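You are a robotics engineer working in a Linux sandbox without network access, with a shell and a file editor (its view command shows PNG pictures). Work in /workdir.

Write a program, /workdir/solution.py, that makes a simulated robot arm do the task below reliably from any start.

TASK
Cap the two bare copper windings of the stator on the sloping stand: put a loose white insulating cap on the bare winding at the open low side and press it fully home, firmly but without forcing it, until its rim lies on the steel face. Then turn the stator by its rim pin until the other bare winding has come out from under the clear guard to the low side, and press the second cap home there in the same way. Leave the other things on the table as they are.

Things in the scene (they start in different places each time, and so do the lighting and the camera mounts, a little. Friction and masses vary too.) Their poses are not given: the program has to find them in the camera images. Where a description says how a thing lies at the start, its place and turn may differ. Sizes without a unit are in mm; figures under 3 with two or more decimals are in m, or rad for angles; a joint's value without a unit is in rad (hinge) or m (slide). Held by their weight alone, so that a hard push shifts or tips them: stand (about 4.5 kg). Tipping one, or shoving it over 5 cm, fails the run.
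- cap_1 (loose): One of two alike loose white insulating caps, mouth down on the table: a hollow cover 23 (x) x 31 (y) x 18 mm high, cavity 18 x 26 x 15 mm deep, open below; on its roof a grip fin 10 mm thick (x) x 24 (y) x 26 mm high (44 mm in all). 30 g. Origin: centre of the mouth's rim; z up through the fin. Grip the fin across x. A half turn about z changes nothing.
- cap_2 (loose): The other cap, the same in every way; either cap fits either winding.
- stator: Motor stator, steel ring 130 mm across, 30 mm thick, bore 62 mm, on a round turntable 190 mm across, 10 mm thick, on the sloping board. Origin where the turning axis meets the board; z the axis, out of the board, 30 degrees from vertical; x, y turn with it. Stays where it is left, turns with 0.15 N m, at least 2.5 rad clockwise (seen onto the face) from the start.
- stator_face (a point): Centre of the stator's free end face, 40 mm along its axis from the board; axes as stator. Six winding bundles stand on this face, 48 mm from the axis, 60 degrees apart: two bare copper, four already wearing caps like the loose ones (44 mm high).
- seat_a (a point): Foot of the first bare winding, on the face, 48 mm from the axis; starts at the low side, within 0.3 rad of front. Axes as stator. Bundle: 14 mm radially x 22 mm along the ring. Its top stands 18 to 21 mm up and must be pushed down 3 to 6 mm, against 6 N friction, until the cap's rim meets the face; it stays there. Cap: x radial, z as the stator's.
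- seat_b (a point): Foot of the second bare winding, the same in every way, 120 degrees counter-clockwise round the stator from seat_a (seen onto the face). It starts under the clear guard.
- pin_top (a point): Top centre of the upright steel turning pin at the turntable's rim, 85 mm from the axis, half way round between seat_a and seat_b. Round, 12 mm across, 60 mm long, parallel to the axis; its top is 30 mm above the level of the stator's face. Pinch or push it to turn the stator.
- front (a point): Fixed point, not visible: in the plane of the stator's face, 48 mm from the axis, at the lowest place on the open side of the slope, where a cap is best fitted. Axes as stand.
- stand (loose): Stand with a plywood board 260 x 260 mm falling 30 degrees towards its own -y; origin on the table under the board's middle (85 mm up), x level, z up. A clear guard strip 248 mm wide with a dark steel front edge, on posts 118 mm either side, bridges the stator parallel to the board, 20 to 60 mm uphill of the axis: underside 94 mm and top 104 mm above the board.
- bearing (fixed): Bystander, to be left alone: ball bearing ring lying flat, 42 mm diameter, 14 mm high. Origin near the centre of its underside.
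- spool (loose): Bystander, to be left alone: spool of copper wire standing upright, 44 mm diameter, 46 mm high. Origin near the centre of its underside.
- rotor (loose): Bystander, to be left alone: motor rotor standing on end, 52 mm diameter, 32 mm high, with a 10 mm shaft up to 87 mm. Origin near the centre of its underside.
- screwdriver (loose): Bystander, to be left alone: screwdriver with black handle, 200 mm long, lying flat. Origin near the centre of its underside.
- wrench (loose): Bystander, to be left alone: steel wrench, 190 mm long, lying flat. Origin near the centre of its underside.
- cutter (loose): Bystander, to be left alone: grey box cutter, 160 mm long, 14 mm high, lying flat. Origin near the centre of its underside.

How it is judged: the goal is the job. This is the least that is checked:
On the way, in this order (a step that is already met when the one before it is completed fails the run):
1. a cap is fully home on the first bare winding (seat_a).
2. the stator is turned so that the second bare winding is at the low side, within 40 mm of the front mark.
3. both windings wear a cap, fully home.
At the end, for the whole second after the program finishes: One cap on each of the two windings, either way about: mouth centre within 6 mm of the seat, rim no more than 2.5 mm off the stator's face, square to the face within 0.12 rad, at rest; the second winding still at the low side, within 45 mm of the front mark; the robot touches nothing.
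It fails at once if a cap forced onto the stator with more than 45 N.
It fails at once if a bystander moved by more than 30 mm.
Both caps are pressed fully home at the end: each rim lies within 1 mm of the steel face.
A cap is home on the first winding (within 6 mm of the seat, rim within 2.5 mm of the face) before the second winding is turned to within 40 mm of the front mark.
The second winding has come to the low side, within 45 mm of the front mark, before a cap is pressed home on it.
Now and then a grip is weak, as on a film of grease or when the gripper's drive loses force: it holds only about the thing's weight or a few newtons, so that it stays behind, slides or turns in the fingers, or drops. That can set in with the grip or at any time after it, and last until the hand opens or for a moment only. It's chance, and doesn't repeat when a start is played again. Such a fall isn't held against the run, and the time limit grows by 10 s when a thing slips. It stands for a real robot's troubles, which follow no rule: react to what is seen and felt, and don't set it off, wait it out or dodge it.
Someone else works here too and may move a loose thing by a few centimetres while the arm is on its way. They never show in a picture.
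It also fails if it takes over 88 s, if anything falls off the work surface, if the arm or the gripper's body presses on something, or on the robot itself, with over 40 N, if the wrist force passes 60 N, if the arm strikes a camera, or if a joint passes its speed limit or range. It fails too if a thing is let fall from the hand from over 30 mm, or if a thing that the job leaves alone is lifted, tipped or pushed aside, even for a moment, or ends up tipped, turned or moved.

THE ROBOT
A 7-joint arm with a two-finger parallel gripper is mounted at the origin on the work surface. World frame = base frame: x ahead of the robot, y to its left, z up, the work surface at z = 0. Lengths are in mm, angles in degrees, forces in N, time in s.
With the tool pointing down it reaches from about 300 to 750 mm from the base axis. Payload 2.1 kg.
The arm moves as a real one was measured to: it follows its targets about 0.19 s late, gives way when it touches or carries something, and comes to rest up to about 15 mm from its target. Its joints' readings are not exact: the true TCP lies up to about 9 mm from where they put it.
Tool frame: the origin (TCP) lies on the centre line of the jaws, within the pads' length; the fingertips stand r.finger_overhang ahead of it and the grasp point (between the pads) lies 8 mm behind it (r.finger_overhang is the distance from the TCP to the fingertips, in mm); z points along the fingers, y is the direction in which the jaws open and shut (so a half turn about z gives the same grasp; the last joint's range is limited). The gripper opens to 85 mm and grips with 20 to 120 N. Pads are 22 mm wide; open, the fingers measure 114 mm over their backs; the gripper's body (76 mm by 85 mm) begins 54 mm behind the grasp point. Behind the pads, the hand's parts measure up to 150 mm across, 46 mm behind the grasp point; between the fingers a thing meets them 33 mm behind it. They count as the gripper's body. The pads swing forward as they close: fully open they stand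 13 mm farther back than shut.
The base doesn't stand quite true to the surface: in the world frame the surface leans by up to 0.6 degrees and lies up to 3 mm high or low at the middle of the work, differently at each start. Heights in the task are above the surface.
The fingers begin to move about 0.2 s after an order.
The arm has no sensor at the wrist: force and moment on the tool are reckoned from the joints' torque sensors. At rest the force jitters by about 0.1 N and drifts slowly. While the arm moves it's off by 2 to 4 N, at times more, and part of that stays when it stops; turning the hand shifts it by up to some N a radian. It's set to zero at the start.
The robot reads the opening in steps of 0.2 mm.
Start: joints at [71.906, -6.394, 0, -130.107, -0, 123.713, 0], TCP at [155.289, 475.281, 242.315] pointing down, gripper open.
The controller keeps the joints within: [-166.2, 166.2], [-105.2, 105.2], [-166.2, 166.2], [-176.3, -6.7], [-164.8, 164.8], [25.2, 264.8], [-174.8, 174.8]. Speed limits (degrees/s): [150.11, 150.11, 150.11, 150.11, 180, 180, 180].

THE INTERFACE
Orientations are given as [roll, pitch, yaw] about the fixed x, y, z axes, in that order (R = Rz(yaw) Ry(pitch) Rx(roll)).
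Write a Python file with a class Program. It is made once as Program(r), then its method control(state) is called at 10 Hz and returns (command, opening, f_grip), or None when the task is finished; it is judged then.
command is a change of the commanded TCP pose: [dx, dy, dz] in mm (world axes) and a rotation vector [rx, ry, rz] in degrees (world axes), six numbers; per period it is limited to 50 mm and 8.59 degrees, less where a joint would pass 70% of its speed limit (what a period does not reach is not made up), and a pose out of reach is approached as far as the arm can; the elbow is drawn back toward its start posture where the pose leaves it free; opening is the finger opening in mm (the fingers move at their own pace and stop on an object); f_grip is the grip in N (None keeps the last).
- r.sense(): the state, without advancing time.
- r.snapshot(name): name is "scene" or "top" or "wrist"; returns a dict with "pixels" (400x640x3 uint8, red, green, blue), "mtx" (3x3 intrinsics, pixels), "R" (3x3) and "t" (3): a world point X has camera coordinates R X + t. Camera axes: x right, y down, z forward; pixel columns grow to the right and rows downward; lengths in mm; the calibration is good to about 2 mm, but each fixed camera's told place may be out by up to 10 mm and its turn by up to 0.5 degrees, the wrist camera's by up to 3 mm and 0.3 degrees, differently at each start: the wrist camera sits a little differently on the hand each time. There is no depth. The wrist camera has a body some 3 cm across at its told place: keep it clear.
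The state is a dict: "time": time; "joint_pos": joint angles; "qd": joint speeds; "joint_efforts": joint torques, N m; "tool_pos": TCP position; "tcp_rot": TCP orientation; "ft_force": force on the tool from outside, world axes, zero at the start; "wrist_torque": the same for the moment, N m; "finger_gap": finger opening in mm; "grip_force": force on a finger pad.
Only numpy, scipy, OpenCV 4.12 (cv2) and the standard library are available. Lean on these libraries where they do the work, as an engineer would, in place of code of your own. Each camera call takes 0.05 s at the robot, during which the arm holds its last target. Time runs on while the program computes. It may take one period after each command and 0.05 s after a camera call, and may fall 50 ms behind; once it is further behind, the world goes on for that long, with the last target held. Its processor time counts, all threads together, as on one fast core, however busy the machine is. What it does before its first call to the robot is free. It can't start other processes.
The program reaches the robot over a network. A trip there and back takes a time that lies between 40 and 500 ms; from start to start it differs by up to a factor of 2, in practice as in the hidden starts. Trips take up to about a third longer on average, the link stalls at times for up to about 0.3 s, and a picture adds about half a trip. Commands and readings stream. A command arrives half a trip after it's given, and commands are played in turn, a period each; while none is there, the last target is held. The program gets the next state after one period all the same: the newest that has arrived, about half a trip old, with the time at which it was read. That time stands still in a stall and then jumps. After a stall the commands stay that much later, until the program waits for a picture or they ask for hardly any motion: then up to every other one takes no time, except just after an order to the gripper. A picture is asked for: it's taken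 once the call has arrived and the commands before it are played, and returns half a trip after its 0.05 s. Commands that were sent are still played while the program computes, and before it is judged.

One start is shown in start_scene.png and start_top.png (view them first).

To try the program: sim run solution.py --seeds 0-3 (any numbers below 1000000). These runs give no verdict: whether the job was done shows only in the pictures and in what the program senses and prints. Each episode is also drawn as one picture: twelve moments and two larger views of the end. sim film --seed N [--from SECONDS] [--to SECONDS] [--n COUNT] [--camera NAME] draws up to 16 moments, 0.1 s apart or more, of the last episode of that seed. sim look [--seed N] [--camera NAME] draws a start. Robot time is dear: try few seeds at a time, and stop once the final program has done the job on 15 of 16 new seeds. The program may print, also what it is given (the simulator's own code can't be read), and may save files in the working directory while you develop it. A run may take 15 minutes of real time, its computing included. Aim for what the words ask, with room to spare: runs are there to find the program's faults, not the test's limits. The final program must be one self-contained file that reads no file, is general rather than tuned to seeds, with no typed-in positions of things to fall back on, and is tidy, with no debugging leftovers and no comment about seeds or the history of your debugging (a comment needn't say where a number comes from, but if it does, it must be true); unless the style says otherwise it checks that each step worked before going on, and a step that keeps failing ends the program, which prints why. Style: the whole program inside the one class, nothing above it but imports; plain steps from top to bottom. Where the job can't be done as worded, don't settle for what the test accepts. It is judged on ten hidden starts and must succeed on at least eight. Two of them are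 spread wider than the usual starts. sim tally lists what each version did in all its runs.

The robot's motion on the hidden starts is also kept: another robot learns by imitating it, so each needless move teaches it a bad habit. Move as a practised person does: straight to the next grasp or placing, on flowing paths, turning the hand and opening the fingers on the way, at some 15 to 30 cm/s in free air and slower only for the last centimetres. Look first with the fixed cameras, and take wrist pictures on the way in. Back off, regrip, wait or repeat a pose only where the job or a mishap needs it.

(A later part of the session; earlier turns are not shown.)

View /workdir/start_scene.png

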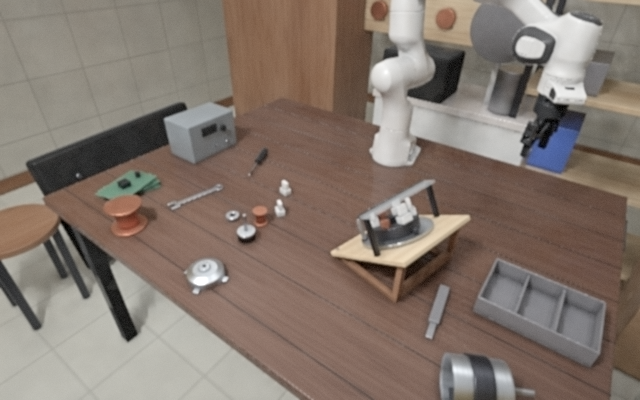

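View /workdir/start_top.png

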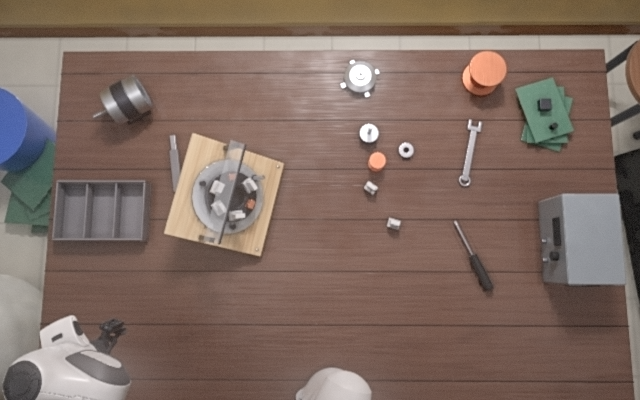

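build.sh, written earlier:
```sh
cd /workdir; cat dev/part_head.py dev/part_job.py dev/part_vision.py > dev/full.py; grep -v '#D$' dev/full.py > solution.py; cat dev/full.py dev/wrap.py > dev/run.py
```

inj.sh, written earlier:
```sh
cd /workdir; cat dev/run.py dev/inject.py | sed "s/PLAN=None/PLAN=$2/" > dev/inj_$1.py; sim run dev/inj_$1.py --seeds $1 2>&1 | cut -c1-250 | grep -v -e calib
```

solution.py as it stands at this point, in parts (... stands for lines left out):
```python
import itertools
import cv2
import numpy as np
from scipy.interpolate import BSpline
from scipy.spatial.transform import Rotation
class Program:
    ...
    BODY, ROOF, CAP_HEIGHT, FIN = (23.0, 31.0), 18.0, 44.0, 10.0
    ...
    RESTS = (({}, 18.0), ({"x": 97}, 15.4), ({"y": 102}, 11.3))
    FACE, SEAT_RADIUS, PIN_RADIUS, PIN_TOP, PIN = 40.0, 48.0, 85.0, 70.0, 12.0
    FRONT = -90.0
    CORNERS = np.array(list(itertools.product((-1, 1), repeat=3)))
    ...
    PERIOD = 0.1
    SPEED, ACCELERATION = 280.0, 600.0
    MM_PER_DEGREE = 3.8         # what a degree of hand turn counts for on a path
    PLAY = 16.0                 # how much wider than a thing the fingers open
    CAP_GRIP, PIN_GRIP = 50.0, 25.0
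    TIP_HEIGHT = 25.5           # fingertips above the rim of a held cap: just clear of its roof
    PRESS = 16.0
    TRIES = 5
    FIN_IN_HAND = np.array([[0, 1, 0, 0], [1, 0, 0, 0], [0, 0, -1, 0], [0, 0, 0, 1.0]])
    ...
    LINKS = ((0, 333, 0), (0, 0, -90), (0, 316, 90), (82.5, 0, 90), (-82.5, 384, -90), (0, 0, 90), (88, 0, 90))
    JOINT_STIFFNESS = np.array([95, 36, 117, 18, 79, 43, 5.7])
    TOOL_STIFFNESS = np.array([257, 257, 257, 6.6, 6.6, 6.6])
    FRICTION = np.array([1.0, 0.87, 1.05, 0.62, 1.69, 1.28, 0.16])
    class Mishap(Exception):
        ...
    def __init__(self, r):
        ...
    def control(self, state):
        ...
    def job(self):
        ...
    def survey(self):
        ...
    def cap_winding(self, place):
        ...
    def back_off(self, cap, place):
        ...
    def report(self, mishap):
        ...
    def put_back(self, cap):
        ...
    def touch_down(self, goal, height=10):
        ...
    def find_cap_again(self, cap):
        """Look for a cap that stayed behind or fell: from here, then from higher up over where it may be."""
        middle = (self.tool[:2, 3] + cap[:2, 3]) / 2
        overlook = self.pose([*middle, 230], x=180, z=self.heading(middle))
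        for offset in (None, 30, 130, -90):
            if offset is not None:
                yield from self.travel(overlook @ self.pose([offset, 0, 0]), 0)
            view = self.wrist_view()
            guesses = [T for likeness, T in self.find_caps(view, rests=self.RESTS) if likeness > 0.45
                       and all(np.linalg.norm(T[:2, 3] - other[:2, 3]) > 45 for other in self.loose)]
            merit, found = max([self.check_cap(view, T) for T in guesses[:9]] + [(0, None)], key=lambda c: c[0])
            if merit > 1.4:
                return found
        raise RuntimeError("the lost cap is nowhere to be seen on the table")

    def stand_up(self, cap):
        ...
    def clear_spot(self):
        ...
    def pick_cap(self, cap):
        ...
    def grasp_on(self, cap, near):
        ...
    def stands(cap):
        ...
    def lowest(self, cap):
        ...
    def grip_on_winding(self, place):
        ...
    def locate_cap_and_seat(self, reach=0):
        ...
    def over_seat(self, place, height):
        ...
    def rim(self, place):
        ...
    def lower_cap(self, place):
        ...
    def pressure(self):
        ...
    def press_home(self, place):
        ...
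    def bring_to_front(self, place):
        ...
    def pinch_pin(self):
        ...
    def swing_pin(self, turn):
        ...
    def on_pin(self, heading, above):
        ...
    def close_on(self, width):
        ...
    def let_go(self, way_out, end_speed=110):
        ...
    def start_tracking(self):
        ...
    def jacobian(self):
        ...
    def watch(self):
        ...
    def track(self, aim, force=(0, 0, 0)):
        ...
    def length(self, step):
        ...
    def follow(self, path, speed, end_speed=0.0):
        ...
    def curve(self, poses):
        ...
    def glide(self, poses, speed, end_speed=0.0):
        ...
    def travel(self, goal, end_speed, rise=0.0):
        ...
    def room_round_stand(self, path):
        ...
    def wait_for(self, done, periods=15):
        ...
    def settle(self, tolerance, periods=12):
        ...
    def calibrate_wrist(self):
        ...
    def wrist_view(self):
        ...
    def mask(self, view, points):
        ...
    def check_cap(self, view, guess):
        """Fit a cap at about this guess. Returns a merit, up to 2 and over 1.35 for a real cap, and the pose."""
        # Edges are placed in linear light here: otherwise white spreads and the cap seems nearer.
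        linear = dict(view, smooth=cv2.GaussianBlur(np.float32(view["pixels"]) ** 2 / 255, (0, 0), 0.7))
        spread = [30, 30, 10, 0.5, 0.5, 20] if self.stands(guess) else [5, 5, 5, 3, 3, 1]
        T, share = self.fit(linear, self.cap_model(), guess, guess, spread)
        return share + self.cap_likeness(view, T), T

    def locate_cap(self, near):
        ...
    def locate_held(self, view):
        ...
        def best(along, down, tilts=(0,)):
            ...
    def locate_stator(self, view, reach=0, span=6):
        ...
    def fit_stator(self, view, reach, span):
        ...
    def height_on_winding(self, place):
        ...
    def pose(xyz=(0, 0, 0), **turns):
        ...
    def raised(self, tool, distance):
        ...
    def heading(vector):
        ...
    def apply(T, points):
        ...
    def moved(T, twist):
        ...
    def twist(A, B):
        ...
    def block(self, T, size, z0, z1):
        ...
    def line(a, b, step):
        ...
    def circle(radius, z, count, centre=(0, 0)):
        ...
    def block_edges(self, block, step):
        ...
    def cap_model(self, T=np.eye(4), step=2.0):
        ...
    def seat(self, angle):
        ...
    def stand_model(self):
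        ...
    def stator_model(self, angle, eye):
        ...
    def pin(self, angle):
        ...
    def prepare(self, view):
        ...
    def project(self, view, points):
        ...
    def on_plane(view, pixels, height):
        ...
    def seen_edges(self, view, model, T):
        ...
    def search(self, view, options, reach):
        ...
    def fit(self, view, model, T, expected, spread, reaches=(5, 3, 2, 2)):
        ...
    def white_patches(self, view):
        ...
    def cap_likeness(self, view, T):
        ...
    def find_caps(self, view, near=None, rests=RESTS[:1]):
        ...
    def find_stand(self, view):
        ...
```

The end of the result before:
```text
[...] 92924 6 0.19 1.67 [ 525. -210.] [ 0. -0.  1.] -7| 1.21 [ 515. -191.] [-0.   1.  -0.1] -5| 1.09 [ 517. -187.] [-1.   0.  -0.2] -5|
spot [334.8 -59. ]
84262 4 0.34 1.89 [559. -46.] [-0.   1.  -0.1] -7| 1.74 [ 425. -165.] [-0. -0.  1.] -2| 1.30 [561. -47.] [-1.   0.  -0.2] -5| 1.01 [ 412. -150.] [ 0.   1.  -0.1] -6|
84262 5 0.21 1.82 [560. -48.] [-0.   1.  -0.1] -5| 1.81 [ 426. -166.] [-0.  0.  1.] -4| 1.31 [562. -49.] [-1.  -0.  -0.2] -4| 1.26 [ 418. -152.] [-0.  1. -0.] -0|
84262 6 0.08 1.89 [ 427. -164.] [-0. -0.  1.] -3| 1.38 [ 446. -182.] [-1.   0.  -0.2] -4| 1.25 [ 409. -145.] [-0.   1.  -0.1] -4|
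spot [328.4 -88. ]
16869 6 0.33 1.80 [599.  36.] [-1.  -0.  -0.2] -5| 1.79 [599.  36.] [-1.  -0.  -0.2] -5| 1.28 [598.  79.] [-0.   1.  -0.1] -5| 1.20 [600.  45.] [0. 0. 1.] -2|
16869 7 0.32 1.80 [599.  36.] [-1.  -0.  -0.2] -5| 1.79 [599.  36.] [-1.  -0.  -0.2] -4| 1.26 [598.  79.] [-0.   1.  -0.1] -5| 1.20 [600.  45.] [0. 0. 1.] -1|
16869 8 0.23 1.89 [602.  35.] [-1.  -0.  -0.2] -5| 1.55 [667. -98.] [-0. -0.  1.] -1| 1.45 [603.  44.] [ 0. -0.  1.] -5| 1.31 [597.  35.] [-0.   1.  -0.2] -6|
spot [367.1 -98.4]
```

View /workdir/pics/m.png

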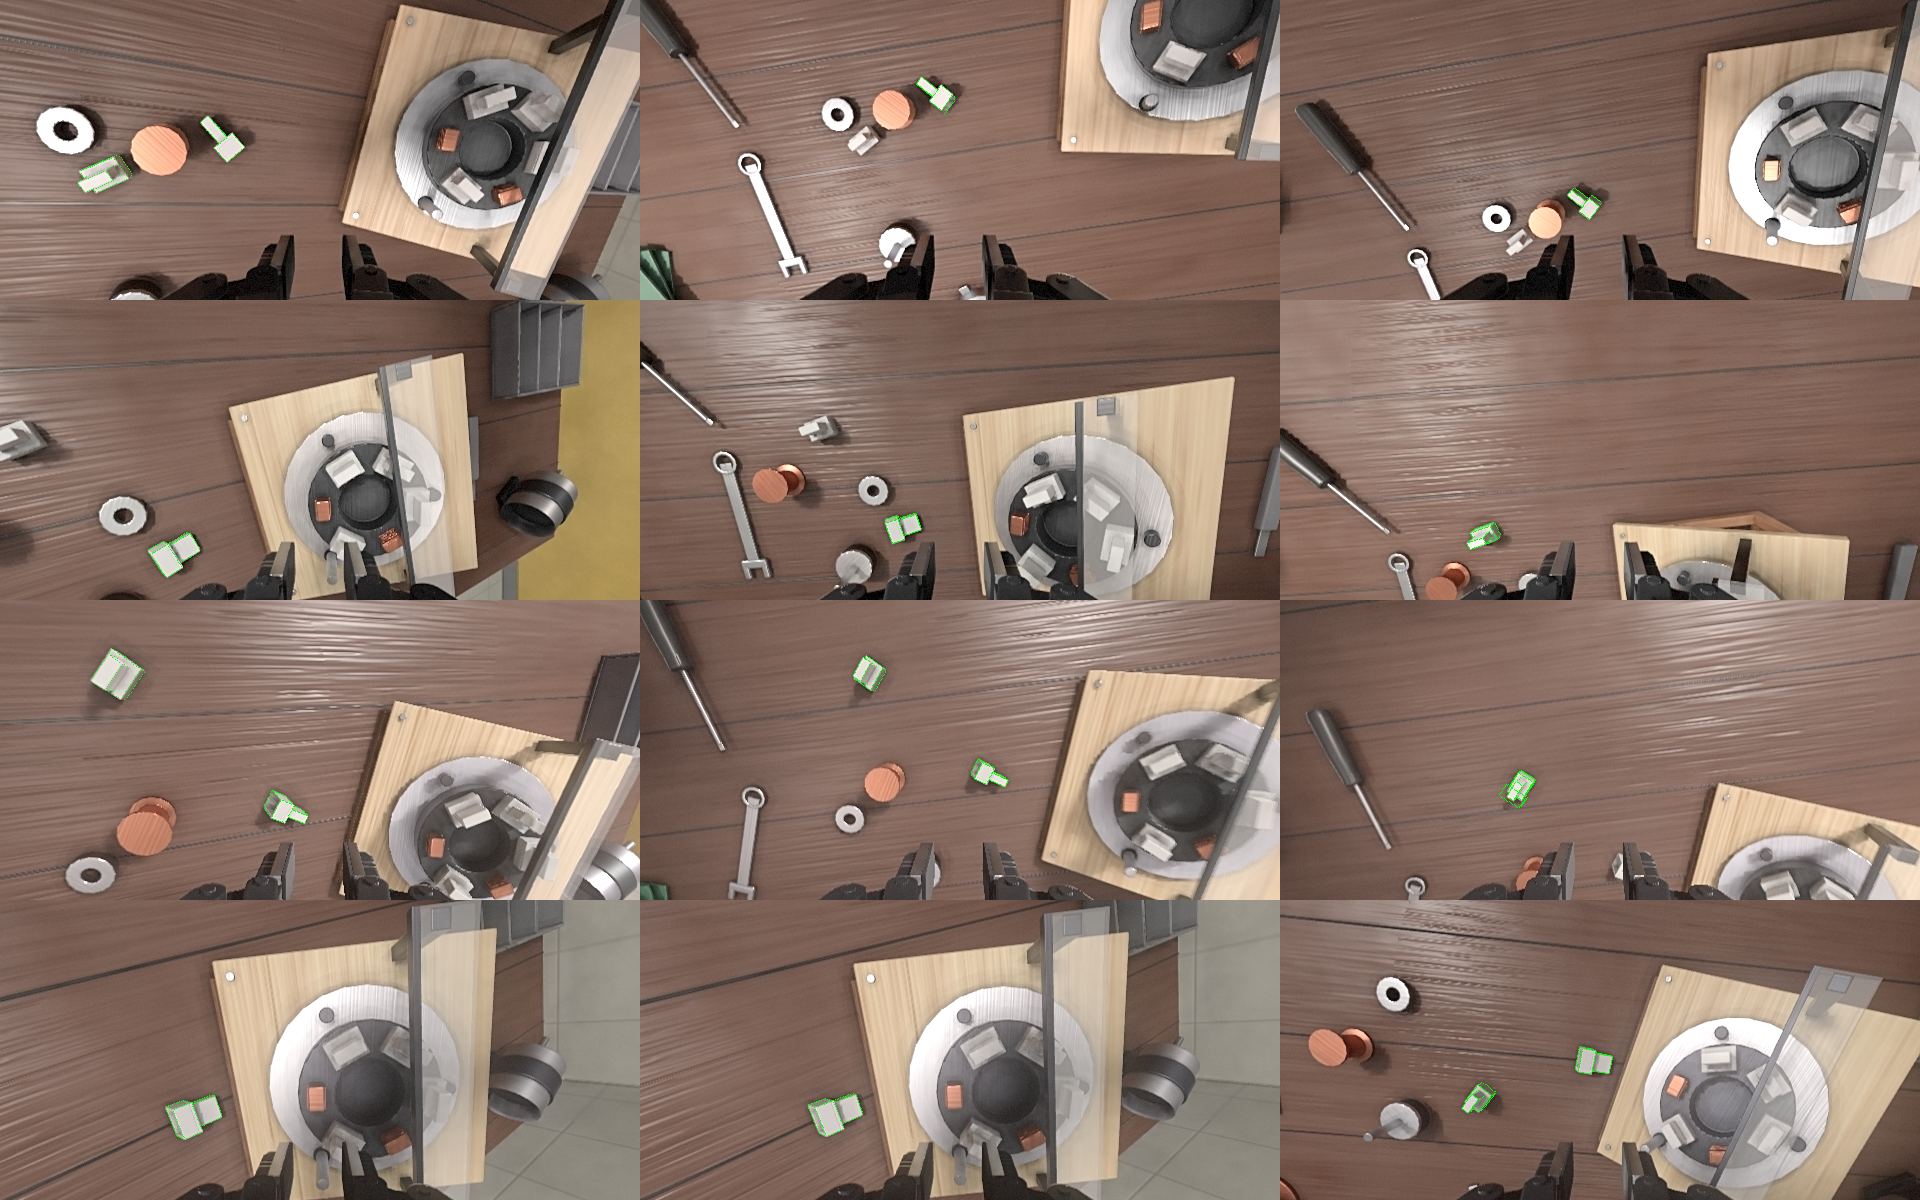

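```bash
cd /workdir; python3 - <<'E'
s=open('dev/part_job.py').read()
s=s.replace("        return share + self.cap_likeness(view, T), T","        return share + max(self.cap_likeness(view, T), 0.85 * share), T")
s=s.replace('''            guesses = [T for likeness, T in self.find_caps(view, rests=self.RESTS) if likeness > 0.45
                       and all(np.linalg.norm(T[:2, 3] - other[:2, 3]) > 45 for other in self.loose)]
            merit, found = max([self.check_cap(view, T) for T in guesses[:9]] + [(0, None)], key=lambda c: c[0])
            if merit > 1.4:
                return found
''','''            guesses = [T for likeness, T in self.find_caps(view, rests=self.RESTS) if likeness > 0.45]
            for merit, T in sorted([self.check_cap(view, T) for T in guesses[:9]], key=lambda c: -c[0]):
                other = self.stands(T) and any(np.linalg.norm(T[:2, 3] - L[:2, 3]) < 45 for L in self.loose)
                if merit > 1.5 and not other:
                    return T
''')
open('dev/part_job.py','w').write(s)
E
sh dev/build.sh; (sh dev/inj.sh 100 "[(1,5,9,18)]";  sh dev/inj.sh 104 "[(1,18,22,18)]") | grep -v -e stator -e held
```

```text
seed 100: ran (61.5 s, 0.53 s of it while the program computed)
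  peaks (forces smoothed over 0.04 s; joint_speed as a share of its limit): {'wrist_N': 19.34, 'joint_speed': 0.7}
  printed:
    cap 3.3 0.95 0.78 [502.  -79.8   3.1] [ 0. -0.  1.]
    cap 4.0 0.95 0.9 [502.7 -78.3  -3.6] [-0. -0.  1.]
    At 6.2 s the grip slipped.
    cap 6.8 0.95 0.8 [ 424.7 -164.9   -1.6] [-0. -0.  1.]
    cap 6.8 0.96 0.94 [557.5 -50.3  11.7] [-0.01  0.99 -0.13]
    cap 6.8 0.78 0.49 [559.7 -51.2  10.7] [-0.97 -0.   -0.24]
    cap 6.8 0.71 0.44 [575.8 -34.6  -8.1] [0. 0. 1.]
    cap 6.8 0.67 0.35 [ 412.1 -150.5   12.2] [ 0.02  0.99 -0.14]
    cap 6.8 0.62 0.36 [ 598.  -222.3    5.2] [0. 0. 1.]
    cap 6.8 0.59 0.36 [ 594.2 -224.4    7.5] [-0.97 -0.01 -0.26]
    cap 6.8 0.54 0.34 [ 435.2 -178.5   10. ] [-0.99  0.01 -0.17]
    cap 6.8 0.55 0.24 [ 605.7 -214.4   12.4] [-0.    0.99 -0.17]
    cap 8.5 0.93 0.98 [559.3 -49.   12.2] [-0.01  0.99 -0.13]
    cap 9.2 0.92 0.95 [558.8 -47.6  11.3] [-0.01  0.99 -0.12]
    At 13.9 s the hand ran into something.
    cap 18.7 0.9 1.0 [559.1 -50.8  13.9] [-0.01  0.99 -0.13]
    cap 18.7 0.74 0.51 [573.5 -32.2  -6.9] [-0.01 -0.    1.  ]
    cap 18.7 0.65 0.38 [586.2 -21.5  14.7] [-0.98  0.   -0.17]
    cap 19.6 0.92 0.99 [559.3 -52.2  16. ] [-0.    0.99 -0.13]
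    cap 20.2 0.91 0.98 [559.1 -51.4  12. ] [-0.    0.99 -0.13]
    cap 33.8 0.87 0.89 [337.2 -89.   -0.4] [-0.  0.  1.]
    cap 34.5 0.85 0.94 [338.  -86.4  -2.7] [-0. -0.  1.]
    cross [ 0.5 -1.1 19.2 -0.4] F>9mm 0.7
    press 41.3 end [ 0.9 -1.  -0.7] F 18.3 push 15.7
    home? [ 2.1 -1.6  1. ] 0.64
    cap 51.8 0.96 0.67 [ 424.2 -161.6    0. ] [ 0.   -0.01  1.  ]
    cap 52.5 0.98 0.89 [ 424.9 -159.3   -1.3] [ 0.   -0.01  1.  ]
    cross [ 0.4 -0.5 20.  -0.3] F>9mm 0.7
    press 58.8 end [ 1.2 -1.2  0.9] F 17.2 push 12.5
    home? [2.2 0.2 0.3] 0.75
    Both caps are home.
    tag 84262
seed 100 drawn, picture: /workdir/pics/film_42_100.png
1 run
seed 104: ran (49.88 s, 0.35 s of it while the program computed)
  peaks (forces smoothed over 0.04 s; joint_speed as a share of its limit): {'wrist_N': 18.59, 'joint_speed': 0.69}
  printed:
    cap 2.9 0.92 0.76 [532.9  11.8  -1.5] [ 0. -0.  1.]
    cap 3.6 0.96 0.93 [532.2  12.   -2.3] [-0. -0.  1.]
    At 7.1 s the grip slipped.
    home? [3.4 0.8 1. ] 0.33
    cap 7.8 0.94 0.95 [644.   24.3  14.9] [ 0.    0.99 -0.15]
    cap 7.8 0.63 0.66 [646.6  30.3  17.6] [-0.97 -0.   -0.23]
    cap 7.8 0.57 0.0 [661.5 -98.   -4.4] [0. 0. 1.]
    cap 7.8 0.6 0.33 [621.7  29.6  -4.4] [0. 0. 1.]
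    cap 7.8 0.46 0.36 [488.7 144.3   4.5] [-0.  0.  1.]
    cap 7.8 0.47 0.58 [475.7 143.7   9.2] [-0.98  0.01 -0.18]
    cap 9.3 0.97 0.93 [646.   25.7  15.5] [ 0.    0.98 -0.2 ]
    cap 9.9 0.96 0.93 [646.3  26.7  14.5] [ 0.    0.97 -0.23]
    cap 23.1 0.83 0.86 [389.3  37.7  -2.1] [0. 0. 1.]
    cap 23.8 0.75 0.54 [389.1  34.9  -1.4] [ 0. -0.  1.]
    cap 23.8 0.73 0.74 [388.7  39.4  -1.5] [0. 0. 1.]
    cross [ 0.  -0.8 19.   1.2] F>9mm 1.9
    press 30.1 end [ 0.2 -1.7  0.3] F 13.9 push 12.5
    home? [ 2.1 -0.7  0.1] 0.81
    cap 40.4 0.91 0.86 [664.2 -95.1  -1.6] [-0. -0.  1.]
    cap 41.1 0.89 0.65 [668.  -97.8  -1.9] [-0. -0.  1.]
    cross [-1.4  0.5 20.2 -0.1] F>9mm 0.6
    press 47.3 end [ 1.1 -0.2 -4.9] F 17.6 push 17.1
    home? [ 1.9 -1.3  1. ] 0.89
    Both caps are home.
    tag 16869
seed 104 drawn, picture: /workdir/pics/film_43_104.png
1 run
```

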